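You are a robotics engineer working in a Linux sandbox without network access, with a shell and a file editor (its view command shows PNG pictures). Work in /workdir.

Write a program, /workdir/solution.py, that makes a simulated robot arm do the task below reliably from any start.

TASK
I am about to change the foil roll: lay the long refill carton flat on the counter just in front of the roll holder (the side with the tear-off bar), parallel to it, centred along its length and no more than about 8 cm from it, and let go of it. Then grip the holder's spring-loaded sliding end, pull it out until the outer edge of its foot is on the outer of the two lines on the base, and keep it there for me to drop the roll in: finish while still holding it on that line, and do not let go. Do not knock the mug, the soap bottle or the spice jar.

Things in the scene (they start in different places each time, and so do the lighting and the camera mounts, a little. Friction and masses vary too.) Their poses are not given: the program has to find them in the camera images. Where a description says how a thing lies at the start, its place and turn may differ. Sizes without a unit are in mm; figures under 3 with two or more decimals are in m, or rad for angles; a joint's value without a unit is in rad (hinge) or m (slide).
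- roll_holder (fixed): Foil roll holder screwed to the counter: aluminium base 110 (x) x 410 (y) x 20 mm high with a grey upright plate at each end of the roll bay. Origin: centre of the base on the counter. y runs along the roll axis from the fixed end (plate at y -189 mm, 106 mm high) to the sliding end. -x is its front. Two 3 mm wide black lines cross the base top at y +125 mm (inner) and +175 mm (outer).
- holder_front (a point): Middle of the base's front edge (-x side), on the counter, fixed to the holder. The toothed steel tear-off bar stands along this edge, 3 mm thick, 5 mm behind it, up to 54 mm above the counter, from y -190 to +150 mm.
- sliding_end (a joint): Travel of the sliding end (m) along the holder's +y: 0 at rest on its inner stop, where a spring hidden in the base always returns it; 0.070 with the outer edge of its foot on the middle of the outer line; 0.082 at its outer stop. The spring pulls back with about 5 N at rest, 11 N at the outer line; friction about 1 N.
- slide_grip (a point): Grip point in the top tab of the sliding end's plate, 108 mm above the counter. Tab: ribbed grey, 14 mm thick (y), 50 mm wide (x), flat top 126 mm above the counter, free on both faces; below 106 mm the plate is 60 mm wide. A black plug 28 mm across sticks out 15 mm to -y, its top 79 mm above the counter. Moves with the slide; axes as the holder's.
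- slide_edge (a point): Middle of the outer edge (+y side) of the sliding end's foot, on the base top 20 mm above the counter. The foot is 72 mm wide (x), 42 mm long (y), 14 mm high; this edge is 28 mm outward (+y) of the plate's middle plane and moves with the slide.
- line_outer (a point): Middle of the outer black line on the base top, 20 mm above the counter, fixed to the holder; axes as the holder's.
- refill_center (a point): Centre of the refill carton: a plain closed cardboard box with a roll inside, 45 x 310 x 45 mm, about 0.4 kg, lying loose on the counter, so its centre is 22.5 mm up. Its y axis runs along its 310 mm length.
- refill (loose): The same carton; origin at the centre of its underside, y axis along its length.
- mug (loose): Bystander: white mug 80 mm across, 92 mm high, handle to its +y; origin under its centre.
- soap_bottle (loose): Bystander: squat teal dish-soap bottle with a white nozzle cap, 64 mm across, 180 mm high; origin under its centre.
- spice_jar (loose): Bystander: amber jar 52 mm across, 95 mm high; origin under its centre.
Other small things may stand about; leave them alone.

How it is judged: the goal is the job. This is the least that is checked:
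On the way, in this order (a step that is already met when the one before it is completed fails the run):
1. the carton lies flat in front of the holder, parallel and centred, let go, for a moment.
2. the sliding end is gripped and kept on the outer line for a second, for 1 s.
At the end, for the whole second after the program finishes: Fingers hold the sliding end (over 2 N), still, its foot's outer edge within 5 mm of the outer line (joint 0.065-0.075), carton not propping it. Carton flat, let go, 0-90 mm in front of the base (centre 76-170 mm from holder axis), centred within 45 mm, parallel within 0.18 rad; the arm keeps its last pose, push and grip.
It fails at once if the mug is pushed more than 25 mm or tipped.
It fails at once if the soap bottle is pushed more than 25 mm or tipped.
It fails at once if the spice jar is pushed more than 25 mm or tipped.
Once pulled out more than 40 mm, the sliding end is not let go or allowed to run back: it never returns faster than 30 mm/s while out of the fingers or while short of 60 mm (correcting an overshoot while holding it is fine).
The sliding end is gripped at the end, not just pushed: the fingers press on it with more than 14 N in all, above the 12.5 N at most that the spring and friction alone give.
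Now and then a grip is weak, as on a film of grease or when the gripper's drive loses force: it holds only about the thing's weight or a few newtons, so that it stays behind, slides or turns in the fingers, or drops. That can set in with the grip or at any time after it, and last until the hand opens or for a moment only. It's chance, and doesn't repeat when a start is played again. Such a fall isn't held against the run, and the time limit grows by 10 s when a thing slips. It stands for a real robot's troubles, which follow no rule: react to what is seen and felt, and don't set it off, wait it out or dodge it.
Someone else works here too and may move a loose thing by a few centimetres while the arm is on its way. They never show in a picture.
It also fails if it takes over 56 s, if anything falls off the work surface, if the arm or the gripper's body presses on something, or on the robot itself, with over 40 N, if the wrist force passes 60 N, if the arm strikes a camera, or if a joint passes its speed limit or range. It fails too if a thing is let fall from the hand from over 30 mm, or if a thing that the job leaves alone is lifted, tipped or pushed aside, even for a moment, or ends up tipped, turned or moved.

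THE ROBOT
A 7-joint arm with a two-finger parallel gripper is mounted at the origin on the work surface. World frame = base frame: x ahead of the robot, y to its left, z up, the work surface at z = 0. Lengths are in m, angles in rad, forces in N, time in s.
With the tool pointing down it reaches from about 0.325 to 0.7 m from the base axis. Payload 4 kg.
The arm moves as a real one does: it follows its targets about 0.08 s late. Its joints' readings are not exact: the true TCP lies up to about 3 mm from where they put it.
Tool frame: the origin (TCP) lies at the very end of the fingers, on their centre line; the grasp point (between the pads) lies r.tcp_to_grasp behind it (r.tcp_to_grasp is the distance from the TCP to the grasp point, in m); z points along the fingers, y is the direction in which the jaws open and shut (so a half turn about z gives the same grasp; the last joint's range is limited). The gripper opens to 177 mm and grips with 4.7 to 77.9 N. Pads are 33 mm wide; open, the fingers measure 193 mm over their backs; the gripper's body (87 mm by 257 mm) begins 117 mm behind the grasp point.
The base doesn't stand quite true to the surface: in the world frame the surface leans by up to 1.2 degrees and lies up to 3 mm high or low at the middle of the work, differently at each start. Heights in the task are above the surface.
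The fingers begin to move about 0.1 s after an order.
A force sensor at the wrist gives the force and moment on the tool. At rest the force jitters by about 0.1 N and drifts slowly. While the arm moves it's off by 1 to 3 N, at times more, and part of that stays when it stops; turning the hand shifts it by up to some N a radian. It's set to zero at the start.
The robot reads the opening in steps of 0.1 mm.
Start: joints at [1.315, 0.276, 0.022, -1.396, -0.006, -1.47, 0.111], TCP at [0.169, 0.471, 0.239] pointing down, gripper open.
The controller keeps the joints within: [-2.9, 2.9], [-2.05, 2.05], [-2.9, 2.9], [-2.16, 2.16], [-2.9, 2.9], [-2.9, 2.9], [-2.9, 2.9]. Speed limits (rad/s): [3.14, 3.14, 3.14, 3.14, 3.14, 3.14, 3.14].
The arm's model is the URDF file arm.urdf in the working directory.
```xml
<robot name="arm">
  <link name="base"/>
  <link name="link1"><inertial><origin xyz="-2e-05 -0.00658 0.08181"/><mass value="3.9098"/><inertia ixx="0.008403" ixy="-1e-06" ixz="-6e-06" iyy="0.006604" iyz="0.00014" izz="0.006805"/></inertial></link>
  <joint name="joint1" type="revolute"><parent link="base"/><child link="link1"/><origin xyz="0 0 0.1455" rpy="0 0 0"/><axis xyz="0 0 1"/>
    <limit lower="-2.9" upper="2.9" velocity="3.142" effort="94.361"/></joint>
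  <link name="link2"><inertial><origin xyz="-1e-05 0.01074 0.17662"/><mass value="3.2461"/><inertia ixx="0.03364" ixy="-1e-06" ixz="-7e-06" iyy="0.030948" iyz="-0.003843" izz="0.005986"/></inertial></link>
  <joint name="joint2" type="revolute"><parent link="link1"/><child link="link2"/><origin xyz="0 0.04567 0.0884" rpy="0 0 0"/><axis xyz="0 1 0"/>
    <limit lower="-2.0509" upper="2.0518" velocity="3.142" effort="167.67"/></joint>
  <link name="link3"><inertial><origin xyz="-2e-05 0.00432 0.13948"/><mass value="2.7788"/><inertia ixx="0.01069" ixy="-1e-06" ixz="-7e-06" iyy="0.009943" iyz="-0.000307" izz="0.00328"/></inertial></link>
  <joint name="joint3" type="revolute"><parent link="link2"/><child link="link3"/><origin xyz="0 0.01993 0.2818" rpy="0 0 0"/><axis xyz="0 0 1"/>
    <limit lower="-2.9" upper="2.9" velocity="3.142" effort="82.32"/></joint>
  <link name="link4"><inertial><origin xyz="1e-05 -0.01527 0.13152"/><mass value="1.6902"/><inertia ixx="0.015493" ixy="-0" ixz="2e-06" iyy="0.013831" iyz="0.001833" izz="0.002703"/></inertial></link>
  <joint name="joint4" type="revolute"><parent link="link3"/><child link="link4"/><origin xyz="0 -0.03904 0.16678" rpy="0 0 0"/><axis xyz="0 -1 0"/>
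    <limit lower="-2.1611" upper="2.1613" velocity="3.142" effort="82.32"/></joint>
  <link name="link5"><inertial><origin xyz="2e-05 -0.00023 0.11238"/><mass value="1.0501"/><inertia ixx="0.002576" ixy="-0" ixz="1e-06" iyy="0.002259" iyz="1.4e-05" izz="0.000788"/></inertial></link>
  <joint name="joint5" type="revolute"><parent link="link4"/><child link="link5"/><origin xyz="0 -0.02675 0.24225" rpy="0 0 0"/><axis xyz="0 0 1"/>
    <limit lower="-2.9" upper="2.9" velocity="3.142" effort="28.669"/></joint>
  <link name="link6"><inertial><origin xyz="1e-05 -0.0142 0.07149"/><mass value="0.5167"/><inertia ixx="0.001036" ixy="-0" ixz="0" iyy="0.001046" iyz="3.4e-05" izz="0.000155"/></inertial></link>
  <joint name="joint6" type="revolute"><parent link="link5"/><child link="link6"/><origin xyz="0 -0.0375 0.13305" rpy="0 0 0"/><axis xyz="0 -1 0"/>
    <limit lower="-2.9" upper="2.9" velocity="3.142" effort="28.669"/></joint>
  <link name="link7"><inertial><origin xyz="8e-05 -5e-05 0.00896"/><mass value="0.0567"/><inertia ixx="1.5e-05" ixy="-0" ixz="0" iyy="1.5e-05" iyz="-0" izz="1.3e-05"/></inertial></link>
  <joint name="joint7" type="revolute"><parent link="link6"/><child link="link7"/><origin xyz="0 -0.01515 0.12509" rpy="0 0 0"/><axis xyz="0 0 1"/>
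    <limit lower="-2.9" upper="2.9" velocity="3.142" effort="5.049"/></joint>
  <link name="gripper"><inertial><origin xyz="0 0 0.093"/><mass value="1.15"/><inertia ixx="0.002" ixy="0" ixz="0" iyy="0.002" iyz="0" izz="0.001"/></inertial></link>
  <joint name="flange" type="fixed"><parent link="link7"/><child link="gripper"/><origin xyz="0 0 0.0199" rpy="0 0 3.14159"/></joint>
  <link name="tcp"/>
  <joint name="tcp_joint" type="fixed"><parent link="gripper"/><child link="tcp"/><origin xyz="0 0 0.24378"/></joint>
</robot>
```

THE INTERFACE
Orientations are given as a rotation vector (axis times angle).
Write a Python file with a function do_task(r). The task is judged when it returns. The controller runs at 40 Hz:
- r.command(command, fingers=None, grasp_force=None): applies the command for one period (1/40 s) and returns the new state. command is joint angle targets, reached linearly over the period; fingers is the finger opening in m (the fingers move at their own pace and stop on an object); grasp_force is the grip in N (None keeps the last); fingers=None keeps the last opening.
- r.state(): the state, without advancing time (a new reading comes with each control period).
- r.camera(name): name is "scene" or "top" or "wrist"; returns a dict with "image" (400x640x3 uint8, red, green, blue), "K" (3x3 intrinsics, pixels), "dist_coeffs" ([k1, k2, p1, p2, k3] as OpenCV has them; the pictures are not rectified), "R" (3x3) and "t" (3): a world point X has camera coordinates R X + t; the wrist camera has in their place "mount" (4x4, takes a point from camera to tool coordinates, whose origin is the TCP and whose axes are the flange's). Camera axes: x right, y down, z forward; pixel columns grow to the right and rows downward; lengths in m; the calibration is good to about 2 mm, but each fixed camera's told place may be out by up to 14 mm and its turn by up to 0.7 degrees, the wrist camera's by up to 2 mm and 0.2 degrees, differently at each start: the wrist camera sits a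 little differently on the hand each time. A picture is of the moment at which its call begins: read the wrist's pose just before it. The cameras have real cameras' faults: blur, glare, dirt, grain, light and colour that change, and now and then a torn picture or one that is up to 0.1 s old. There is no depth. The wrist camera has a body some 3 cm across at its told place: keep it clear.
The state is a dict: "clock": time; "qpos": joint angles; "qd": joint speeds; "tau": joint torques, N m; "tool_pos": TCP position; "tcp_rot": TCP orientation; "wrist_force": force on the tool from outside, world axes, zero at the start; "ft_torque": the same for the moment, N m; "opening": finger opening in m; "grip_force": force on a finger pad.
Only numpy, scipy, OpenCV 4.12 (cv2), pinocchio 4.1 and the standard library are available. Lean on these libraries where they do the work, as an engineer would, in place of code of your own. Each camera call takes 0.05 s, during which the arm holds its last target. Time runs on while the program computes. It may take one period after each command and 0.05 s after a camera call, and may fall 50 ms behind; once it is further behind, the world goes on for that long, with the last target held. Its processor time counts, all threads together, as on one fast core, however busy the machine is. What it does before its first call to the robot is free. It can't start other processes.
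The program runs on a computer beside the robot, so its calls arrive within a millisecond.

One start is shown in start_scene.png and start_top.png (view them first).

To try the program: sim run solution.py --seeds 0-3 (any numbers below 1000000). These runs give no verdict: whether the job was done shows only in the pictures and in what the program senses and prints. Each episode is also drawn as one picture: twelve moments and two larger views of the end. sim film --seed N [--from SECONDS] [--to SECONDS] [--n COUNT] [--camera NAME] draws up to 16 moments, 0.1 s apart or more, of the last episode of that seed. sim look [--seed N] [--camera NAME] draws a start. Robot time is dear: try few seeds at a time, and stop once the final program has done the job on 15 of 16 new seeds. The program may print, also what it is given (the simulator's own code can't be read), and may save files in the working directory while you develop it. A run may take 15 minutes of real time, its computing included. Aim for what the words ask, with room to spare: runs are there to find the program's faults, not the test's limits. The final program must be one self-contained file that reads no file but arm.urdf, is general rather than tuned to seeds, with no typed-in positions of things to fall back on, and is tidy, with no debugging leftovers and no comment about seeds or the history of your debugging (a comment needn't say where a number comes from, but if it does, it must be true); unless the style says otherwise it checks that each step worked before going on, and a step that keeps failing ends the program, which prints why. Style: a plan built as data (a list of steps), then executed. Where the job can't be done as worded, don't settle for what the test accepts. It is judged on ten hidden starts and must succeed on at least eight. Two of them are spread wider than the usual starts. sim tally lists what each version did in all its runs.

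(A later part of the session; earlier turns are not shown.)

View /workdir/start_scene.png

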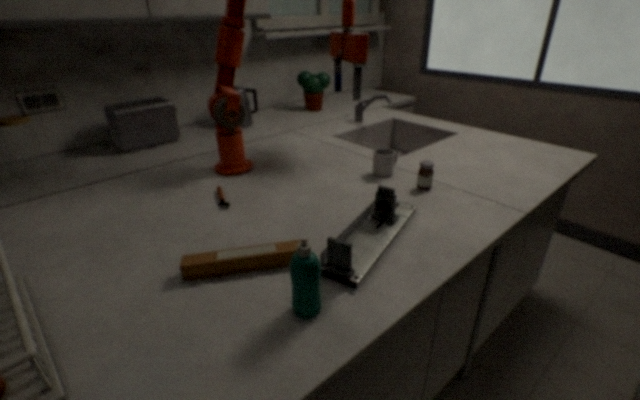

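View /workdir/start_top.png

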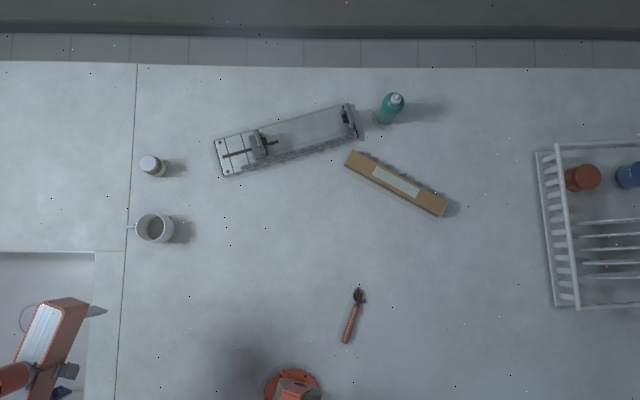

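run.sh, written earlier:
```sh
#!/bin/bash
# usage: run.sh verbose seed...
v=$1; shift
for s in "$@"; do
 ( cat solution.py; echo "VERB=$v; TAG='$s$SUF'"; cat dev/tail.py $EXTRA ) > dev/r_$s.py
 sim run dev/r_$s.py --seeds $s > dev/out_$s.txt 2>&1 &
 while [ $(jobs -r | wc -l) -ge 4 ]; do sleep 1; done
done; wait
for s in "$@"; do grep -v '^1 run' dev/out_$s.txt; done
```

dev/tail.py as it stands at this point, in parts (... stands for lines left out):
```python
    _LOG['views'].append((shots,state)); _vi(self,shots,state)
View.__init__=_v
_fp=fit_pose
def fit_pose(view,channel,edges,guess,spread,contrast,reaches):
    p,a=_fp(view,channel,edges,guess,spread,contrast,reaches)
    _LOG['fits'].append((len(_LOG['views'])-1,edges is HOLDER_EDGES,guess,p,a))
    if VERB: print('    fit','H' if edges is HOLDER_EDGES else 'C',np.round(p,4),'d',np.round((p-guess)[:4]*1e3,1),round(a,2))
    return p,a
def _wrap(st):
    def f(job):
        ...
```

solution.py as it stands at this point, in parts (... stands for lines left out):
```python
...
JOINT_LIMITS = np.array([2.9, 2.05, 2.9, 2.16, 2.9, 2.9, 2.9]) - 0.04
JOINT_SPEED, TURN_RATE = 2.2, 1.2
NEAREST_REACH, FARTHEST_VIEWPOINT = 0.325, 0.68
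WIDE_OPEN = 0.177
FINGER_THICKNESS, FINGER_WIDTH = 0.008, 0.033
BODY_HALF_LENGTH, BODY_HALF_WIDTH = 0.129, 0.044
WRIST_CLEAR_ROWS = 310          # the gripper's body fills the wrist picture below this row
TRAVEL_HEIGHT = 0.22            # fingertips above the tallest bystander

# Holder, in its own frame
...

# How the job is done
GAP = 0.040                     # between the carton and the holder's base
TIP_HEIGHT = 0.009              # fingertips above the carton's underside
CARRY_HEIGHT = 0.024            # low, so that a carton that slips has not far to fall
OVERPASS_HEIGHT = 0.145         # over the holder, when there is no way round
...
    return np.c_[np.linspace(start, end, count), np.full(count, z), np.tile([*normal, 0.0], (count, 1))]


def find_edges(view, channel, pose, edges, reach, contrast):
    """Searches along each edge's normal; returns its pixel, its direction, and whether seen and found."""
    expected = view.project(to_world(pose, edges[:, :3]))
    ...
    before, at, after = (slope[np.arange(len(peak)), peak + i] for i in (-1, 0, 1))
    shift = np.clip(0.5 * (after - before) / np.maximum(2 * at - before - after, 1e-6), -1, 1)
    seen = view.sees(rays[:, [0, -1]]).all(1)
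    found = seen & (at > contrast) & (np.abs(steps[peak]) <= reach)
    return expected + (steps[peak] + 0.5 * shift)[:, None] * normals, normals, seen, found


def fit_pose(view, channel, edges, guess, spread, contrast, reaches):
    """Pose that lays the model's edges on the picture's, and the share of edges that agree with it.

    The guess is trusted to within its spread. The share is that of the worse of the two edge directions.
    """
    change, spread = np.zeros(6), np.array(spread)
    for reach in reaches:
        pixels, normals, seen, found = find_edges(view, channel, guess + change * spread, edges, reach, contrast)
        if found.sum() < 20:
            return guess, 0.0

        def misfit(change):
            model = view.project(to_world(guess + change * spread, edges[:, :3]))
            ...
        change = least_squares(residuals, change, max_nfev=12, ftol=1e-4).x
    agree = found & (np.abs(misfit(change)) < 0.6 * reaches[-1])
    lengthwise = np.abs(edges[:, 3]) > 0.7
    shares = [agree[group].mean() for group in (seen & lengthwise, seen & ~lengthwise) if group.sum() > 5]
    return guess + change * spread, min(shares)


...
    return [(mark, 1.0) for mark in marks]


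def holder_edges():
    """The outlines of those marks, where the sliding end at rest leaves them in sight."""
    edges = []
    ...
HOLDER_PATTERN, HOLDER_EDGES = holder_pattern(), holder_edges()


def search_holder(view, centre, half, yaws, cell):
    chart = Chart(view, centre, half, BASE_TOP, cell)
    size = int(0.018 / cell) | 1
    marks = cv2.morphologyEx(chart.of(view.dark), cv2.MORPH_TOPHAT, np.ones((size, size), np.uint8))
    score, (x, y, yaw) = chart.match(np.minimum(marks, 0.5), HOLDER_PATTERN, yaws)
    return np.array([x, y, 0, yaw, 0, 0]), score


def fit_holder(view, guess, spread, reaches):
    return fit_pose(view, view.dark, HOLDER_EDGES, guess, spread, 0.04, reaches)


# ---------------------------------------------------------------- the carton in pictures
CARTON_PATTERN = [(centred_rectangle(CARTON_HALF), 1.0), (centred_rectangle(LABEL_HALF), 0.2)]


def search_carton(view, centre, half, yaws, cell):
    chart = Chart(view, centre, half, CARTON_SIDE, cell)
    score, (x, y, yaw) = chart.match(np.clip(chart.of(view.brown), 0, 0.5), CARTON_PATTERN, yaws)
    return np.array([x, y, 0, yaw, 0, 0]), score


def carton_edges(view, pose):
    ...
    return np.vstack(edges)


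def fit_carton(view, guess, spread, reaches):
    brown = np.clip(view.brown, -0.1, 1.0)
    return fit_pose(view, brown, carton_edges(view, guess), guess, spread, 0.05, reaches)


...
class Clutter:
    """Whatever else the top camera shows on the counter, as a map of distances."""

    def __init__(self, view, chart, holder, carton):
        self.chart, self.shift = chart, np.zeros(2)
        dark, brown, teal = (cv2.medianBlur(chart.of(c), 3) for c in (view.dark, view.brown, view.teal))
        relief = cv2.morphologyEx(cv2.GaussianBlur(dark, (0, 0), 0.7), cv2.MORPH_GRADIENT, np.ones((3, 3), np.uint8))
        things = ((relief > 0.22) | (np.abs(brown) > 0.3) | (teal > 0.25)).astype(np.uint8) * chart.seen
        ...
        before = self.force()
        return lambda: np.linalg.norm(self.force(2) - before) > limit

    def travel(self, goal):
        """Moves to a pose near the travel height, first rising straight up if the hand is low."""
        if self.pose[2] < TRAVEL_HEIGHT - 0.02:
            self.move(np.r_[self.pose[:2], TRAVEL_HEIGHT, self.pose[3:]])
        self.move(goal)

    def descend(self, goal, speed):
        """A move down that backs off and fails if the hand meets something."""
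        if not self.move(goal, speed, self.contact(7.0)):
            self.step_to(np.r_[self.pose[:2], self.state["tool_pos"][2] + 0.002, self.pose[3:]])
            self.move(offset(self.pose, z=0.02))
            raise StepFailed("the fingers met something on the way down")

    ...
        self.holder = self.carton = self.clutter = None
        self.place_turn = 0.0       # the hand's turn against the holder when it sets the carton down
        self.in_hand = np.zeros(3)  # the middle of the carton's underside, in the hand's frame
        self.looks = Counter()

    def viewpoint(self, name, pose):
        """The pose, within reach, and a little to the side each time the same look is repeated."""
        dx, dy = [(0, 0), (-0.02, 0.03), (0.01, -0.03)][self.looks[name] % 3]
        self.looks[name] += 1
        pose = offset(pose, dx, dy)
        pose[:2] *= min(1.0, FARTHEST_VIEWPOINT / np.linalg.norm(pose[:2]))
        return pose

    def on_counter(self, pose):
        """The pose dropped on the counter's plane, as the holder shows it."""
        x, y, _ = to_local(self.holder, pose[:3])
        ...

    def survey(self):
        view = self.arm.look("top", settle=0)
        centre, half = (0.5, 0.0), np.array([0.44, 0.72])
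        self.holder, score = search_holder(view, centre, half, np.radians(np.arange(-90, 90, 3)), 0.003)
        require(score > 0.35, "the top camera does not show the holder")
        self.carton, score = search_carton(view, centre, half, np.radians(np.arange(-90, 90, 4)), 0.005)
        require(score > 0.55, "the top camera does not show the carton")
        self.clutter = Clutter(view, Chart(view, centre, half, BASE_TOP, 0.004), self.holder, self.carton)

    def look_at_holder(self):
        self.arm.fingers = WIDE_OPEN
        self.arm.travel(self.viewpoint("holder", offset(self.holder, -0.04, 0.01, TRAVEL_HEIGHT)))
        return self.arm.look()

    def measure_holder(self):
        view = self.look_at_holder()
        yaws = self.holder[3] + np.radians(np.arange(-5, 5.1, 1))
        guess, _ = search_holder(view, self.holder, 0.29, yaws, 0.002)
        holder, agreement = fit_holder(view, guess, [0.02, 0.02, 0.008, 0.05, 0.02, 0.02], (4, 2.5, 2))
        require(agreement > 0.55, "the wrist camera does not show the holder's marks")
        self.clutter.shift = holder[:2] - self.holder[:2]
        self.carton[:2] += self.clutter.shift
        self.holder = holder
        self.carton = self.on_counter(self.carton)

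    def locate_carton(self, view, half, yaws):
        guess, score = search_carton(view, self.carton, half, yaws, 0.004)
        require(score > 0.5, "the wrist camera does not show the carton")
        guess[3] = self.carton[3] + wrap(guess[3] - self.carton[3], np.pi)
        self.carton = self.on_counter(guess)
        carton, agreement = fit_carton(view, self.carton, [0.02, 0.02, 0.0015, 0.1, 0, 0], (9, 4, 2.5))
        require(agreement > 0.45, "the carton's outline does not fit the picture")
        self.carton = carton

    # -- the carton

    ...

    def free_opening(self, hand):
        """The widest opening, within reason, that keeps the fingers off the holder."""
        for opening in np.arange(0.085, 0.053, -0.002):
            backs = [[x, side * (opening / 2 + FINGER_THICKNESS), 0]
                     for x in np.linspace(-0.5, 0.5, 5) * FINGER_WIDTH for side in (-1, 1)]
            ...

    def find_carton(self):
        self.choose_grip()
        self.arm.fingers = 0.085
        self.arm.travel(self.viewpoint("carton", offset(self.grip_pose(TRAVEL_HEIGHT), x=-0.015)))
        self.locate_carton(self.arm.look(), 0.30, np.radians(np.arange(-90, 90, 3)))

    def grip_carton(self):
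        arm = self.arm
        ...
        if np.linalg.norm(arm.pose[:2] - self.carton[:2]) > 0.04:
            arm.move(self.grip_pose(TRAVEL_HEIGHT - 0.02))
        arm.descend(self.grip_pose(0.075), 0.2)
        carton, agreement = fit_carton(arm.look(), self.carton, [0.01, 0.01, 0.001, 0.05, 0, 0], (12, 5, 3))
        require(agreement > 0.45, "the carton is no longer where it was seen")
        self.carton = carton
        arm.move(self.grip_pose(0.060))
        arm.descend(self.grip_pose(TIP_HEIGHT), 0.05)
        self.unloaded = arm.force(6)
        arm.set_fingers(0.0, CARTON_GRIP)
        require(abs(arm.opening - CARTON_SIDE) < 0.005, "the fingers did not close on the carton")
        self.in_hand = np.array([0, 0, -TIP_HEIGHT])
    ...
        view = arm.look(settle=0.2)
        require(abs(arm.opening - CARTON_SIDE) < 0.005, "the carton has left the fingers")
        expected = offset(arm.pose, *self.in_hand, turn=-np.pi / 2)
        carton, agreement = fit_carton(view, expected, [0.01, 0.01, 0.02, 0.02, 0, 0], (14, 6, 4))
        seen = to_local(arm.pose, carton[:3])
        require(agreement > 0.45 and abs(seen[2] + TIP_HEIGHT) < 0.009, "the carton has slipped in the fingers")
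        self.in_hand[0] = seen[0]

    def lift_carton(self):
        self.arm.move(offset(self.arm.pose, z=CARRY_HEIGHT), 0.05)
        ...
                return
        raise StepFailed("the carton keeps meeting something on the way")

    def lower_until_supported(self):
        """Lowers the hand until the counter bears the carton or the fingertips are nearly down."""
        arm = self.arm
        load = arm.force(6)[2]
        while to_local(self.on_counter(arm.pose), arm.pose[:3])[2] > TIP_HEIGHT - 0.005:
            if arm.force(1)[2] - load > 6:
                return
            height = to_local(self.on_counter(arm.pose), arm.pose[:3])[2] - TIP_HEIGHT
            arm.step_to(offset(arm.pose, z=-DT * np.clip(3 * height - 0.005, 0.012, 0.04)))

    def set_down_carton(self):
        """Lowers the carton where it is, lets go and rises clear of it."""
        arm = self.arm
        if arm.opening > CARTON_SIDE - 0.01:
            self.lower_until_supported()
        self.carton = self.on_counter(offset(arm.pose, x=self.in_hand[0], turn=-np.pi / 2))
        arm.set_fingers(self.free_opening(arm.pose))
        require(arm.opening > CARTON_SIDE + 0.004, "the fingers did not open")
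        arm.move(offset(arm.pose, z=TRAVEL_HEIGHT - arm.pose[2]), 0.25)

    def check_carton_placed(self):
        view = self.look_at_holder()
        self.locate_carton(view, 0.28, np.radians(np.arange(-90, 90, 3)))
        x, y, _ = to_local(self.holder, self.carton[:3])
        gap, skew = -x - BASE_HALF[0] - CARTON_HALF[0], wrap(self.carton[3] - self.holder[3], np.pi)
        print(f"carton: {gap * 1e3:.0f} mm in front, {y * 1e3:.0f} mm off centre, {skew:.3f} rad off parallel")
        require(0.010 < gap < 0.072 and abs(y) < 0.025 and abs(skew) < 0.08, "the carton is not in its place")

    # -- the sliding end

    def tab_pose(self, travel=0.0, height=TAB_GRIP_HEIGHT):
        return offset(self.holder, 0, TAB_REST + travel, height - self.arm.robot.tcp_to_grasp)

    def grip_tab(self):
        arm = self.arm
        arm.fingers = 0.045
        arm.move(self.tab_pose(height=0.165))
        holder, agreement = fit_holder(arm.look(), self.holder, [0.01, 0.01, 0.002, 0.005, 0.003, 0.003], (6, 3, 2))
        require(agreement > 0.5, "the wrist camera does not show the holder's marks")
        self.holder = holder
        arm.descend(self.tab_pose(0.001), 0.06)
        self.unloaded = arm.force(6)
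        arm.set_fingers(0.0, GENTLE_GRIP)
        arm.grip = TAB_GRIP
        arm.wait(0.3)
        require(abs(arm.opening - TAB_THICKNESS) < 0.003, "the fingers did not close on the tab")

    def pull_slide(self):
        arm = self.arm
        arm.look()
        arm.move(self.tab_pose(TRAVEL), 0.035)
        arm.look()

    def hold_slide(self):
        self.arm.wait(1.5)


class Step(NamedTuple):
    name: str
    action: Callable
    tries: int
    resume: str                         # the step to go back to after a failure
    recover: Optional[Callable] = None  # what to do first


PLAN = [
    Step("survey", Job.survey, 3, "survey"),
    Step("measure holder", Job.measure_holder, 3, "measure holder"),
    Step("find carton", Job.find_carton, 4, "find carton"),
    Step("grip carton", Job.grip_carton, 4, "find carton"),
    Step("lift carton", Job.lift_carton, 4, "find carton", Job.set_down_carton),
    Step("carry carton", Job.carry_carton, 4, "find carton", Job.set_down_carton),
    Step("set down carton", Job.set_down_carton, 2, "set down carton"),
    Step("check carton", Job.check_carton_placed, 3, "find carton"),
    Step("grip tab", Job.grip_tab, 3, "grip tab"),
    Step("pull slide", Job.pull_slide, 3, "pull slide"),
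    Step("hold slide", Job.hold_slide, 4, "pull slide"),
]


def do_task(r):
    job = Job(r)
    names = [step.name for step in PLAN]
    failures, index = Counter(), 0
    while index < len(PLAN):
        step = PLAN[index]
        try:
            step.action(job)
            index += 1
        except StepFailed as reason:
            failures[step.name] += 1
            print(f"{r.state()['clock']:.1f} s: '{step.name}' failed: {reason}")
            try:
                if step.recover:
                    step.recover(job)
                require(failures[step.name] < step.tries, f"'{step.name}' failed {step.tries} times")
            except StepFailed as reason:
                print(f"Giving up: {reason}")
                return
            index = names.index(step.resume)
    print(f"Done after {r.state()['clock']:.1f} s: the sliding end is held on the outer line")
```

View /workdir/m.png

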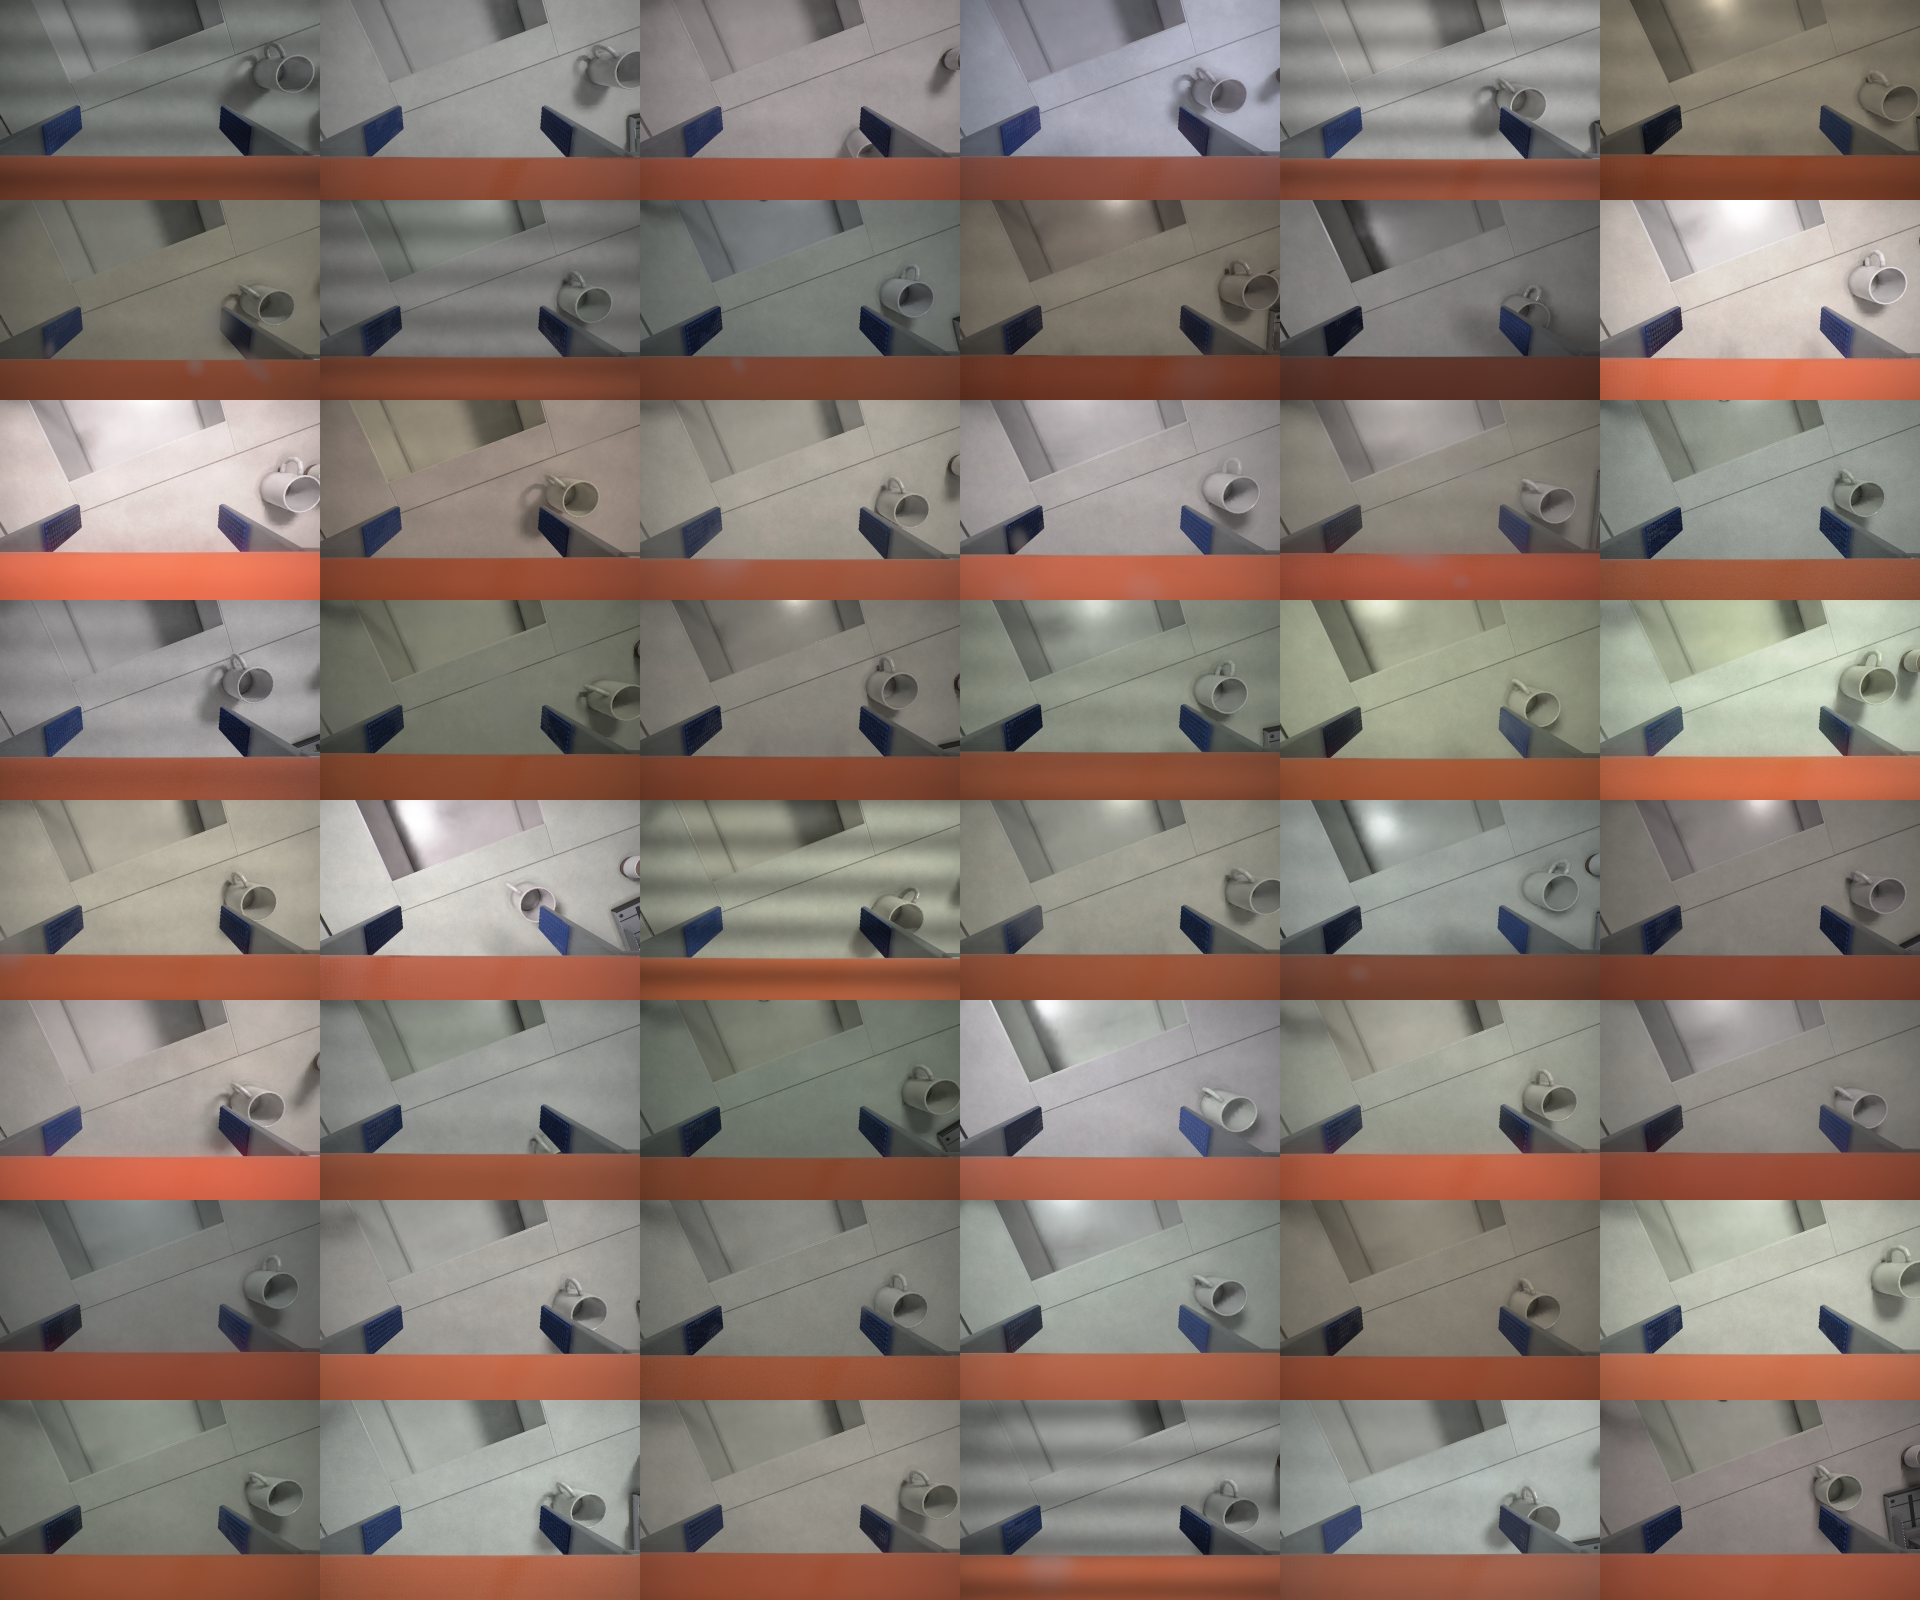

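```bash
cd /workdir; python3 - <<'E'
s=open('solution.py').read()
def rep(a,b,n=1):
    global s
    assert s.count(a)>=1,a
    s=s.replace(a,b)
rep('''def fit_pose(view, channel, edges, guess, spread, contrast, reaches):
    """Pose that lays the model's edges on the picture's, and the share of edges that agree with it.

    The guess is trusted to within its spread. The share is that of the worse of the two edge directions.
    """
''','''class Fit(NamedTuple):
    pose: np.ndarray
    lengthwise: float           # share of the edges along the thing's y that the picture confirms
    crosswise: float            # the same for the edges along its x

    @property
    def good(self):
        return min(self.lengthwise, self.crosswise) > 0.5


def fit_pose(view, channel, edges, guess, spread, reaches):
    """Lays a model's edges on the picture's, trusting the guess to within its spread."""
''')
rep("            return guess, 0.0\n","            return Fit(guess, 0.0, 0.0)\n")
rep('''    shares = [agree[group].mean() for group in (seen & lengthwise, seen & ~lengthwise) if group.sum() > 5]
    return guess + change * spread, min(shares)''','''    shares = [agree[group].mean() if group.sum() > 5 else 1.0 for group in (seen & lengthwise, seen & ~lengthwise)]
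    return Fit(guess + change * spread, *shares)''')
rep("edges, reach, contrast)","edges, reach)")
rep("(at > contrast)","(at > EDGE_CONTRAST)")
rep("TRAVEL_HEIGHT = 0.22 ","EDGE_CONTRAST = 0.035           # least change of log brightness or colour per pixel at an edge\nTRAVEL_HEIGHT = 0.22 ")
rep("guess, spread, 0.05, reaches)","guess, spread, reaches)")
a=s.index("def holder_edges():");b=s.index("def search_holder(")
s=s[:a]+'''def holder_edges(travel):
    """The outlines of those marks, where the sliding end at this travel leaves them in sight."""
    edges = []
    for side in (-1, 1):
        for y in (INNER_LINE, OUTER_LINE):
            edges += [edge((x0, y + side * 0.0015), (x1, y + side * 0.0015), (0, -side), BASE_TOP)
                      for x0, x1 in ((-0.040, -0.009), (0.009, 0.051))]
        edges += [edge((side * SLOT_HALF_WIDTH, y0), (side * SLOT_HALF_WIDTH, y1), (-side, 0), BASE_TOP)
                  for y0, y1 in ((0.028, 0.119), (0.131, 0.169), (0.181, 0.192))]
    edges.append(edge((-0.002, SLOT_ENDS[0]), (0.002, SLOT_ENDS[0]), (0, 1), BASE_TOP))
    edges.append(edge((-0.002, SLOT_ENDS[1]), (0.002, SLOT_ENDS[1]), (0, -1), BASE_TOP))
    edges.append(edge((-0.050, CAP_EDGE), (0.050, CAP_EDGE), (0, 1), BASE_TOP))
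    edges.append(edge((0.040, -CAP_EDGE), (0.052, -CAP_EDGE), (0, -1), BASE_TOP))
    angles = np.linspace(0, 2 * np.pi, 12, endpoint=False)
    ring = np.c_[np.cos(angles), np.sin(angles), np.zeros(12)]
    edges = np.vstack(edges + [np.c_[[x, y, BASE_TOP] + SCREW_RADIUS * ring, -ring] for x, y in SCREWS])
    from_tab = edges[:, 1] - TAB_REST - travel
    return edges[(edges[:, 0] > 0.039) | (from_tab < -0.029) | (from_tab > 0.036)]


'''+s[b:]
rep("HOLDER_PATTERN, yaws","holder_pattern(), yaws")
rep('''def fit_holder(view, guess, spread, reaches):
    return fit_pose(view, view.dark, HOLDER_EDGES, guess, spread, 0.04, reaches)
''','''def fit_holder(view, guess, spread, reaches, travel=0.0):
    return fit_pose(view, view.dark, holder_edges(travel), guess, spread, reaches)


def foot_beyond_line(view, holder):
    """How far the foot's outer edge, seen against the dark slot, lies beyond the outer line; None if unseen."""
    foot = edge((0.001, OUTER_LINE), (0.005, OUTER_LINE), (0, 1), FOOT_TOP)
    pixels, normals, _, found = find_edges(view, view.dark, holder, foot, 8)
    if found.sum() < 2:
        return None
    on_line, beyond = (view.project(to_world(holder, foot[:, :3] + [0, y, 0])) for y in (0, 0.001))
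    return 0.001 * np.median((((pixels - on_line) * normals).sum(1) / np.linalg.norm(beyond - on_line, axis=1))[found])
''')
rep('''        holder, agreement = fit_holder(view, guess, [0.02, 0.02, 0.008, 0.05, 0.02, 0.02], (4, 2.5, 2))
        require(agreement > 0.55, "the wrist camera does not show the holder's marks")
        self.clutter.shift = holder[:2] - self.holder[:2]
        self.carton[:2] += self.clutter.shift
        self.holder = holder
        self.carton = self.on_counter(self.carton)
''','''        fit = fit_holder(view, guess, [0.02, 0.02, 0.008, 0.05, 0.02, 0.02], (4, 2.5, 2))
        require(fit.good, "the wrist camera does not show the holder's marks")
        self.clutter.shift = fit.pose[:2] - self.holder[:2]
        self.holder = fit.pose
        self.carton[:2] += self.clutter.shift
        self.carton = self.on_counter(self.carton)
''')
rep('''    def look_at_holder(self):
        self.arm.fingers = WIDE_OPEN
        self.arm.travel(self.viewpoint("holder", offset(self.holder, -0.04, 0.01, TRAVEL_HEIGHT)))
        return self.arm.look()

    def measure_holder(self):
        view = self.look_at_holder()
''','''    def measure_holder(self):
        view = self.look_from("holder", offset(self.holder, -0.04, 0.01, TRAVEL_HEIGHT), WIDE_OPEN)
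''')
rep('''    def viewpoint(self, name, pose):
        """The pose, within reach, and a little to the side each time the same look is repeated."""
''','''    def look_from(self, name, pose, opening):
        """A wrist view from the pose, or as near as is in reach; a repeated look is taken a little aside."""
''')
rep('''np.linalg.norm(pose[:2]))
        return pose
''','''np.linalg.norm(pose[:2]))
        self.arm.travel(pose, opening)
        return self.arm.look()
''')
rep('''    def travel(self, goal):''','''    def travel(self, goal, opening):''')
rep('''self.pose[3:]])
        self.move(goal)''','''self.pose[3:]])
        self.fingers = opening
        self.move(goal)''')
rep('''        carton, agreement = fit_carton(view, self.carton, [0.02, 0.02, 0.0015, 0.1, 0, 0], (9, 4, 2.5))
        require(agreement > 0.45, "the carton's outline does not fit the picture")
        self.carton = carton
''','''        fit = fit_carton(view, self.carton, [0.02, 0.02, 0.0015, 0.1, 0, 0], (9, 4, 2.5))
        require(fit.good, "the carton's outline does not fit the picture")
        self.carton = fit.pose

    def survey_carton(self):
        """Moves the arm out of the top camera's way and looks for the carton afresh."""
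        self.arm.travel(self.home, WIDE_OPEN)
        self.carton = spot_carton(self.arm.look("top"))
        self.carton[:2] += self.clutter.shift
        self.carton = self.on_counter(self.carton)
''')
rep('''    def locate_carton(self, view, half, yaws):
        guess, score = search_carton(view, self.carton, half, yaws, 0.004)
''','''    def locate_carton(self, view):
        guess, score = search_carton(view, self.carton, 0.30, 0.004)
''')
rep('''def search_carton(view, centre, half, yaws, cell):
    chart = Chart(view, centre, half, CARTON_SIDE, cell)
    score, (x, y, yaw) = chart.match(np.clip(chart.of(view.brown), 0, 0.5), CARTON_PATTERN, yaws)
    return np.array([x, y, 0, yaw, 0, 0]), score
''','''def search_carton(view, centre, half, cell):
    chart = Chart(view, centre, half, CARTON_SIDE, cell)
    yaws = np.radians(np.arange(-90, 90, 2))
    score, (x, y, yaw) = chart.match(np.clip(chart.of(view.brown), 0, 0.5), CARTON_PATTERN, yaws)
    return np.array([x, y, 0, yaw, 0, 0]), score


def spot_carton(top_view):
    carton, score = search_carton(top_view, *WORK_AREA, 0.005)
    require(score > 0.55, "the top camera does not show the carton")
    return carton
''')
rep('''        centre, half = (0.5, 0.0), np.array([0.44, 0.72])
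        self.holder, score = search_holder(view, centre, half, np''','''        self.holder, score = search_holder(view, *WORK_AREA, np''')
rep('''        self.carton, score = search_carton(view, centre, half, np.radians(np.arange(-90, 90, 4)), 0.005)
        require(score > 0.55, "the top camera does not show the carton")
        self.clutter = Clutter(view, Chart(view, centre, half, BASE_TOP, 0.004), self.holder, self.carton)
''','''        self.carton = spot_carton(view)
        self.clutter = Clutter(view, self.holder, self.carton)
''')
rep('''    def __init__(self, view, chart, holder, carton):
        self.chart, self.shift = chart, np.zeros(2)
''','''    def __init__(self, view, holder, carton):
        self.chart = chart = Chart(view, *WORK_AREA, BASE_TOP, 0.004)
        self.shift = np.zeros(2)    # the top camera's error, known once the wrist camera has seen the holder
''')
rep("WIDE_OPEN = 0.177\n","WORK_AREA = (0.5, 0.0), np.array([0.44, 0.72])      # centre and half size of the counter that is searched\nWIDE_OPEN = 0.177\n")
rep('''        self.arm.fingers = 0.085
        self.arm.travel(self.viewpoint("carton", offset(self.grip_pose(TRAVEL_HEIGHT), x=-0.015)))
        self.locate_carton(self.arm.look(), 0.30, np.radians(np.arange(-90, 90, 3)))
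''','''        self.locate_carton(self.look_from("carton", offset(self.grip_pose(TRAVEL_HEIGHT), x=-0.015), CARTON_OPENING))
''')
rep("np.arange(0.085, 0.053, -0.002)","np.arange(CARTON_OPENING, CARTON_SIDE + 0.009, -0.002)")
rep("TIP_HEIGHT = 0.009 ","CARTON_OPENING, TAB_OPENING = 0.085, 0.045\nTIP_HEIGHT = 0.010 ")
rep('''        carton, agreement = fit_carton(arm.look(), self.carton, [0.01, 0.01, 0.001, 0.05, 0, 0], (12, 5, 3))
        require(agreement > 0.45, "the carton is no longer where it was seen")
        self.carton = carton
''','''        fit = fit_carton(arm.look(), self.carton, [0.01, 0.01, 0.001, 0.05, 0, 0], (12, 5, 3))
        require(fit.good, "the carton is no longer where it was seen")
        self.carton = fit.pose
''')
rep("        self.unloaded = arm.force(6)\n","")
rep('''        carton, agreement = fit_carton(view, expected, [0.01, 0.01, 0.02, 0.02, 0, 0], (14, 6, 4))
        seen = to_local(arm.pose, carton[:3])
        require(agreement > 0.45 and abs(seen[2] + TIP_HEIGHT) < 0.009, "the carton has slipped in the fingers")
        self.in_hand[0] = seen[0]
''','''        fit = fit_carton(view, expected, [0.01, 0.01, 0.02, 0.02, 0, 0], (14, 6, 4))
        seen = to_local(arm.pose, fit.pose[:3])
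        require(fit.lengthwise > 0.5 and abs(seen[2] + TIP_HEIGHT) < 0.010, "the carton has slipped in the fingers")
        if fit.good:
            self.in_hand[0] = seen[0]
''')
a=s.index("    def lower_until_supported");b=s.index("class Step(NamedTuple)")
s=s[:a]+'''    def lower_until_supported(self):
        """Lowers the hand, slowing as it nears the counter, until it feels support."""
        arm = self.arm
        load = arm.force(6)[2]
        while arm.force(1)[2] - load < 6:
            height = to_local(self.holder, arm.pose[:3])[2]
            if height < -0.003:
                break
            arm.step_to(offset(arm.pose, z=-DT * np.clip(3 * (height - TIP_HEIGHT), 0.015, 0.05)))

    def open_off_carton(self):
        self.arm.set_fingers(self.free_opening(self.arm.pose))

    def set_down_carton(self):
        """Lowers the carton where it is, lets go and rises clear of it."""
        arm = self.arm
        if arm.opening > CARTON_SIDE - 0.01:
            self.lower_until_supported()
            self.open_off_carton()
            require(arm.opening > CARTON_SIDE + 0.004, "the fingers did not open")
        self.carton = self.on_counter(offset(arm.pose, x=self.in_hand[0], turn=-np.pi / 2))
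        arm.move(offset(arm.pose, z=TRAVEL_HEIGHT - arm.pose[2]), 0.25)

    def check_carton_placed(self):
        self.locate_carton(self.look_from("place", offset(self.holder, -0.12, 0.01, TRAVEL_HEIGHT), WIDE_OPEN))
        x, y, _ = to_local(self.holder, self.carton[:3])
        gap, skew = -x - BASE_HALF[0] - CARTON_HALF[0], wrap(self.carton[3] - self.holder[3], np.pi)
        print(f"Carton: {gap * 1e3:.0f} mm in front, {y * 1e3:.0f} mm off centre, {skew:.3f} rad off parallel")
        require(0.010 < gap < 0.072 and abs(y) < 0.025 and abs(skew) < 0.08, "the carton is not in its place")

    # -- the sliding end
    # The jaws close across the tab's thickness, so the inner pad bears the spring whatever the friction.

    def tab_pose(self, travel=0.0, height=TAB_GRIP_HEIGHT):
        return offset(self.holder, 0, TAB_REST + travel, height - self.tcp_to_grasp)

    def slide_travel(self):
        """The sliding end's travel, from where the inner pad is."""
        hand = to_local(self.holder, self.arm.state["tool_pos"])[1] - TAB_REST
        return hand - (self.arm.opening - TAB_THICKNESS) / 2 + self.sighted_error

    def steer_slide(self, target):
        """One period of keeping the inner pad at a travel. The arm yields sideways, so its target has to lead."""
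        arm = self.arm
        self.targets.append(target)
        error = self.targets[0] - self.slide_travel()
        if abs(error) > 0.0004:
            self.lead = np.clip(self.lead + 3.5 * DT * error, -0.005, 0.03)
        spread = (np.clip(arm.opening, TAB_THICKNESS, 0.08) - TAB_THICKNESS) / 2
        arm.step_to(self.tab_pose(target + spread + self.lead))
        require(np.linalg.norm(arm.force()) < 40, "the sliding end is jammed")

    def bring_slide(self, goal, seconds):
        """Steers the sliding end smoothly to a travel, watching the grip."""
        start, weak = self.targets[-1], 0
        for elapsed in np.arange(DT, seconds + DT / 2, DT):
            self.steer_slide(start + smooth(elapsed / seconds) * (goal - start))
            weak = 0 if self.tab_held() else weak + 1
            require(weak < 4, "the grip on the tab is weak")

    def tab_held(self):
        return abs(self.arm.opening - TAB_THICKNESS) < 0.002 and self.arm.state["grip_force"] > 0.5 * TAB_GRIP

    def reach_tab(self):
        arm = self.arm
        arm.set_fingers(TAB_OPENING, GENTLE_GRIP)
        arm.move(self.tab_pose(height=0.170))
        fit = fit_holder(arm.look(), self.holder, [0.01, 0.01, 0.002, 0.005, 0.003, 0.003], (6, 3, 2))
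        require(fit.good, "the wrist camera does not show the holder's marks")
        self.holder = fit.pose
        arm.descend(self.tab_pose(0.001), 0.06)

    def grip_tab(self):
        arm = self.arm
        arm.set_fingers(0.0, GENTLE_GRIP)
        arm.grip = TAB_GRIP
        arm.wait(0.2)
        require(self.tab_held(), "the fingers have no firm grip on the tab")
        self.targets.extend([0.0] * self.targets.maxlen)

    def open_off_tab(self):
        self.arm.set_fingers(TAB_OPENING)

    def renew_grip(self):
        """Eases the jaws apart and closes them again, the inner pad holding the sliding end all the while."""
        arm = self.arm
        require(arm.opening > TAB_THICKNESS - 0.004, "the tab is no longer between the fingers")
        self.renewals += 1
        target, start = self.targets[-1], arm.opening
        wide = start + 0.008 * self.renewals
        for begin, end in ((start, wide), (wide, TAB_THICKNESS - 0.002)):
            for opening in np.linspace(begin, end, int(abs(end - begin) / (0.02 * DT)) + 2):
                arm.fingers = opening
                self.steer_slide(target)
            for _ in range(8):
                self.steer_slide(target)
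        arm.fingers = 0.0
        for _ in range(10):
            self.steer_slide(target)

    def pull_slide(self):
        self.bring_slide(TRAVEL, max(abs(TRAVEL - self.targets[-1]) / 0.028, 0.5))
        self.bring_slide(TRAVEL, 0.6)
        require(abs(self.slide_travel() - TRAVEL) < 0.002, "the sliding end did not follow the hand")

    def sight_line(self):
        """Compares the foot's edge with the line in the wrist camera, and corrects the travel by that."""
        view = self.arm.look(settle=0.1)
        fit = fit_holder(view, self.holder, [0.005, 0.005, 0.001, 0.003, 0.002, 0.002], (6, 3, 2), TRAVEL)
        beyond = foot_beyond_line(view, fit.pose) if fit.good else None
        felt = to_local(fit.pose, self.arm.state["tool_pos"])[1] - TAB_REST - TRAVEL
        require(beyond is not None and abs(beyond - felt) < 0.004, "the wrist camera does not show the foot's edge")
        print(f"Foot: {beyond * 1e3:+.1f} mm from the middle of the outer line")
        self.sighted_error += TRAVEL + beyond - self.slide_travel()
        require(abs(beyond) < 0.002, "the foot is not on the line yet")

    def hold_slide(self):
        self.bring_slide(TRAVEL, 0.7)
        self.arm.wait(0.7)
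        require(self.tab_held(), "the grip on the tab is weak")
        require(abs(self.slide_travel() - TRAVEL) < 0.002, "the sliding end has left the line")

    def secure_slide(self):
        if not self.tab_held():
            self.renew_grip()


'''+s[b:]
rep('''        self.looks = Counter()
''','''        self.looks = Counter()
        self.tcp_to_grasp = robot.tcp_to_grasp
        self.targets = deque(maxlen=4)  # the latest targets for the slide's travel; the oldest is due now
        self.lead = 0.0             # how far the arm's target leads, to make up for its give
        self.sighted_error = 0.0    # travel as the camera sees it, less travel as the joints tell it
        self.renewals = 0
''')
a=s.index("PLAN = [");b=s.index("def do_task")
s=s[:a]+'''PLAN = [
    Step("survey", Job.survey, 3, "survey"),
    Step("measure holder", Job.measure_holder, 3, "measure holder"),
    Step("find carton", Job.find_carton, 3, "find carton", Job.survey_carton),
    Step("grip carton", Job.grip_carton, 4, "find carton", Job.open_off_carton),
    Step("lift carton", Job.lift_carton, 4, "find carton", Job.set_down_carton),
    Step("carry carton", Job.carry_carton, 4, "find carton", Job.set_down_carton),
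    Step("set down carton", Job.set_down_carton, 2, "set down carton"),
    Step("check carton", Job.check_carton_placed, 3, "find carton"),
    Step("reach tab", Job.reach_tab, 3, "reach tab"),
    Step("grip tab", Job.grip_tab, 4, "reach tab", Job.open_off_tab),
    Step("pull slide", Job.pull_slide, 5, "pull slide", Job.secure_slide),
    Step("sight line", Job.sight_line, 4, "pull slide", Job.secure_slide),
    Step("hold slide", Job.hold_slide, 4, "pull slide", Job.secure_slide),
]


'''+s[b:]
open('solution.py','w').write(s)
t=open('dev/tail.py').read()
t=t.replace("guess,spread,contrast,reaches","guess,spread,reaches").replace("    p,a=_fp(","    f=_fp(").replace("    _LOG['fits']","    p=f.pose;a=np.round(f[1:],2);H=channel is view.dark\n    _LOG['fits']").replace("edges is HOLDER_EDGES","H").replace("round(a,2))\n    return p,a","a)\n    return f")
open('dev/tail.py','w').write(t)
E
dev/run.sh 1 13 36 58 21
```

```text
seed 13: ran (27.88 s, 0.46 s of it while the program computed)
  peaks (forces smoothed over 0.04 s; joint_speed as a share of its limit): {'wrist_N': 13.96, 'joint_speed': 0.69}; upsets: ['refill was moved 32 mm at 3.0 s']
  printed:
      [0.0] survey
      [0.4] measure holder
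        fit H [ 0.5529  0.0565  0.0045 -0.1322  0.0134  0.0076] d [ 1.9 -1.5  4.5  7.4] [1. 1.]
      [2.3] find carton
        fit C [ 0.4788 -0.2533  0.     -1.3832  0.0134  0.0076] d [-5.1 -0.7 -0.9 13. ] [1. 1.]
      [4.0] grip carton
        fit C [ 0.4775 -0.2538  0.0009 -1.3854  0.0134  0.0076] d [-1.3 -0.6  0.9 -2.2] [1. 1.]
      [6.8] lift carton
        fit C [ 0.4778 -0.2551  0.026  -1.3865  0.0134  0.0076] d [ 0.1 -1.   1.1 -1.1] [1. 1.]
      [7.7] carry carton
        fit C [ 0.4378  0.0713  0.0322 -0.1293  0.0134  0.0076] d [ 1.2 -0.3  2.6  2.9] [1. 1.]
      [11.1] set down carton
      [13.6] check carton
        fit C [ 0.4341  0.0751  0.002  -0.1276  0.0134  0.0076] d [-2.4 -0.7 -3.7 12. ] [0.93 1.  ]
    Carton: 43 mm in front, 3 mm off centre, 0.005 rad off parallel
      [15.4] reach tab
        fit H [ 0.5532  0.0555  0.0043 -0.1335  0.0134  0.008 ] d [ 0.3 -1.  -0.2 -1.3] [1. 1.]
      [18.6] grip tab
      [19.2] pull slide
      [22.3] sight line
        fit H [ 0.554   0.0552  0.0041 -0.1332  0.0136  0.008 ] d [ 0.7 -0.2 -0.2  0.3] [1. 1.]
    22.5 s: 'sight line' failed: the wrist camera does not show the foot's edge
      [22.5] pull slide
      [23.6] sight line
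        fit H [ 0.554   0.0552  0.0041 -0.1332  0.0136  0.008 ] d [ 0.7 -0.2 -0.2  0.3] [1. 1.]
    23.9 s: 'sight line' failed: the wrist camera does not show the foot's edge
      [23.9] pull slide
      [25.0] sight line
        fit H [ 0.554   0.0552  0.0041 -0.1332  0.0136  0.008 ] d [ 0.7 -0.2 -0.2  0.3] [1. 1.]
    25.2 s: 'sight line' failed: the wrist camera does not show the foot's edge
      [25.2] pull slide
      [26.3] sight line
        fit H [ 0.554   0.0552  0.0041 -0.1332  0.0136  0.008 ] d [ 0.7 -0.2 -0.2  0.3] [1. 1.]
    26.6 s: 'sight line' failed: the wrist camera does not show the foot's edge
    Giving up: 'sight line' failed 4 times
seed 13 drawn, picture: /workdir/pics/film_6_13.png
seed 36: ran (27.98 s, 0.48 s of it while the program computed)
  peaks (forces smoothed over 0.04 s; joint_speed as a share of its limit): {'wrist_N': 13.07, 'joint_speed': 0.69}
  printed:
      [0.0] survey
      [0.4] measure holder
        fit H [ 0.486  -0.1092  0.0053 -0.0467  0.0064  0.0063] d [ 0.  -2.2  5.3  5.6] [1. 1.]
      [2.7] find carton
        fit C [ 0.4465 -0.4023  0.0024 -1.8413  0.0064  0.0063] d [ 0.5 -1.  -1.3  8.8] [1. 1.]
      [4.3] grip carton
        fit C [ 0.4443 -0.4033  0.0033 -1.8452  0.0064  0.0063] d [-2.3 -1.1  0.9 -3.9] [1. 1.]
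      [7.2] lift carton
        fit C [ 0.4434 -0.4041  0.0283 -1.8487  0.0064  0.0063] d [-1.  -0.6  1.  -3.6] [1. 1.]
      [8.0] carry carton
        fit C [ 0.3679 -0.1043  0.0326 -3.1907  0.0064  0.0063] d [-0.9 -0.4  2.5 -2.4] [1. 1.]
      [11.2] set down carton
      [13.8] check carton
        fit C [ 0.368  -0.1041  0.0024 -3.1843  0.0064  0.0063] d [-0.7  0.2 -3.7 -7.8] [0.99 1.  ]
    Carton: 41 mm in front, -0 mm off centre, 0.004 rad off parallel
      [15.5] reach tab
        fit H [ 0.4861 -0.1106  0.0044 -0.0484  0.0066  0.0065] d [ 0.1 -1.4 -0.9 -1.7] [1. 1.]
      [18.7] grip tab
      [19.3] pull slide
      [22.4] sight line
        fit H [ 0.4865 -0.1106  0.0041 -0.0484  0.0067  0.0066] d [ 0.4  0.  -0.3 -0. ] [1. 1.]
    22.6 s: 'sight line' failed: the wrist camera does not show the foot's edge
      [22.6] pull slide
      [23.7] sight line
        fit H [ 0.4865 -0.1106  0.0041 -0.0484  0.0067  0.0066] d [ 0.4  0.  -0.3 -0. ] [1. 1.]
    24.0 s: 'sight line' failed: the wrist camera does not show the foot's edge
      [24.0] pull slide
      [25.1] sight line
        fit H [ 0.4865 -0.1106  0.0041 -0.0484  0.0067  0.0066] d [ 0.4  0.  -0.3  0. ] [1. 1.]
    25.3 s: 'sight line' failed: the wrist camera does not show the foot's edge
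      [25.3] pull slide
      [26.4] sight line
        fit H [ 0.4865 -0.1106  0.0041 -0.0484  0.0067  0.0066] d [ 0.4  0.  -0.3  0. ] [1. 1.]
    26.7 s: 'sight line' failed: the wrist camera does not show the foot's edge
    Giving up: 'sight line' failed 4 times
seed 36 drawn, picture: /workdir/pics/film_7_36.png
seed 58: ran (29.95 s, 0.45 s of it while the program computed)
  peaks (forces smoothed over 0.04 s; joint_speed as a share of its limit): {'wrist_N': 13.22, 'joint_speed': 0.69}; upsets: ['refill was moved 17 mm at 3.3 s']
  printed:
      [0.0] survey
      [0.4] measure holder
        fit H [ 0.4887 -0.0047  0.0013 -0.1614  0.0163  0.0111] d [-0.3 -0.7  1.3 -4.3] [1. 1.]
      [2.4] find carton
        fit C [ 0.3955 -0.4457 -0.0077 -2.7158  0.0163  0.0111] d [-1.1  0.8 -2.8  6.9] [1. 1.]
      [4.2] grip carton
        fit C [ 0.3937 -0.4464 -0.0063 -2.7201  0.0163  0.0111] d [-1.9 -0.7  1.4 -4.4] [1. 1.]
      [7.1] lift carton
        fit C [ 0.3945 -0.4468  0.0185 -2.7206  0.0163  0.0111] d [ 0.5 -0.1  0.8 -0.5] [1. 1.]
      [7.9] carry carton
        fit C [ 0.3734  0.0135  0.0293 -3.3036  0.0163  0.0111] d [ 0.4 -0.3  2.4 -0.6] [1. 1.]
      [13.1] set down carton
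      [15.7] check carton
        fit C [ 0.3709  0.0158 -0.0011 -3.2995  0.0163  0.0111] d [ -1.9   1.9  -4.  -18.3] [0.79 1.  ]
    Carton: 42 mm in front, 1 mm off centre, 0.003 rad off parallel
      [17.5] reach tab
        fit H [ 0.4893 -0.006   0.0005 -0.1626  0.0177  0.0116] d [ 0.6 -1.3 -0.8 -1.2] [1. 1.]
      [20.7] grip tab
      [21.2] pull slide
      [24.4] sight line
        fit H [ 0.49   -0.0069  0.0003 -0.1631  0.0176  0.0116] d [ 0.7 -0.9 -0.2 -0.5] [1. 1.]
    24.6 s: 'sight line' failed: the wrist camera does not show the foot's edge
      [24.6] pull slide
      [25.7] sight line
        fit H [ 0.49   -0.0069  0.0003 -0.1631  0.0176  0.0116] d [ 0.7 -0.9 -0.2 -0.5] [1. 1.]
    25.9 s: 'sight line' failed: the wrist camera does not show the foot's edge
      [25.9] pull slide
      [27.1] sight line
        fit H [ 0.49   -0.0069  0.0003 -0.1631  0.0176  0.0116] d [ 0.7 -0.9 -0.2 -0.5] [1. 1.]
    27.3 s: 'sight line' failed: the wrist camera does not show the foot's edge
      [27.3] pull slide
      [28.4] sight line
        fit H [ 0.49   -0.0069  0.0003 -0.1631  0.0176  0.0116] d [ 0.7 -0.9 -0.2 -0.5] [1. 1.]
    28.6 s: 'sight line' failed: the wrist camera does not show the foot's edge
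    Giving up: 'sight line' failed 4 times
seed 58 drawn, picture: /workdir/pics/film_8_58.png
seed 21: ran (28.53 s, 0.48 s of it while the program computed)
  peaks (forces smoothed over 0.04 s; joint_speed as a share of its limit): {'wrist_N': 15.0, 'joint_speed': 0.7}
  printed:
      [0.0] survey
      [0.4] measure holder
        fit H [ 0.5369  0.0692  0.0047 -0.2345 -0.0015  0.0164] d [ 0.9 -1.8  4.7  9.8] [1. 1.]
      [2.3] find carton
        fit C [ 0.4891 -0.2775  0.0049 -0.9869 -0.0015  0.0164] d [ 0.1 -0.7 -1.  -9.5] [1. 1.]
      [4.1] grip carton
        fit C [ 0.4873 -0.2792  0.0061 -0.9917 -0.0015  0.0164] d [-1.9 -1.7  1.2 -4.8] [1. 1.]
      [7.0] lift carton
        fit C [ 0.487  -0.2797  0.0311 -0.9949 -0.0015  0.0164] d [-0.7 -0.6  1.  -3.2] [1. 1.]
      [7.8] carry carton
        fit C [ 0.4233  0.0968  0.0327 -0.2346 -0.0015  0.0164] d [ 0.3  0.3  2.2 -0.1] [1. 1.]
      [11.6] set down carton
      [14.2] check carton
        fit C [ 0.421   0.1002  0.0023 -0.2301 -0.0015  0.0164] d [-1.8 -0.6 -4.2 14.2] [0.92 1.  ]
    Carton: 42 mm in front, 3 mm off centre, 0.004 rad off parallel
      [16.1] reach tab
        fit H [ 0.5384  0.0682  0.0046 -0.2359 -0.001   0.0165] d [ 1.5 -1.  -0.1 -1.4] [1.   0.99]
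      [19.3] grip tab
      [19.8] pull slide
      [22.9] sight line
        fit H [ 0.5391  0.0678  0.0043 -0.2368 -0.0009  0.0166] d [ 0.7 -0.4 -0.3 -0.9] [1. 1.]
    23.2 s: 'sight line' failed: the wrist camera does not show the foot's edge
      [23.2] pull slide
      [24.3] sight line
        fit H [ 0.5391  0.0678  0.0043 -0.2368 -0.0009  0.0166] d [ 0.7 -0.4 -0.3 -0.9] [1. 1.]
    24.5 s: 'sight line' failed: the wrist camera does not show the foot's edge
      [24.5] pull slide
      [25.6] sight line
        fit H [ 0.5391  0.0678  0.0043 -0.2368 -0.0009  0.0166] d [ 0.7 -0.4 -0.3 -0.9] [1. 1.]
    25.9 s: 'sight line' failed: the wrist camera does not show the foot's edge
      [25.9] pull slide
      [27.0] sight line
        fit H [ 0.5391  0.0678  0.0043 -0.2368 -0.0009  0.0166] d [ 0.7 -0.4 -0.3 -0.9] [1. 1.]
    27.2 s: 'sight line' failed: the wrist camera does not show the foot's edge
    Giving up: 'sight line' failed 4 times
seed 21 drawn, picture: /workdir/pics/film_9_21.png
```

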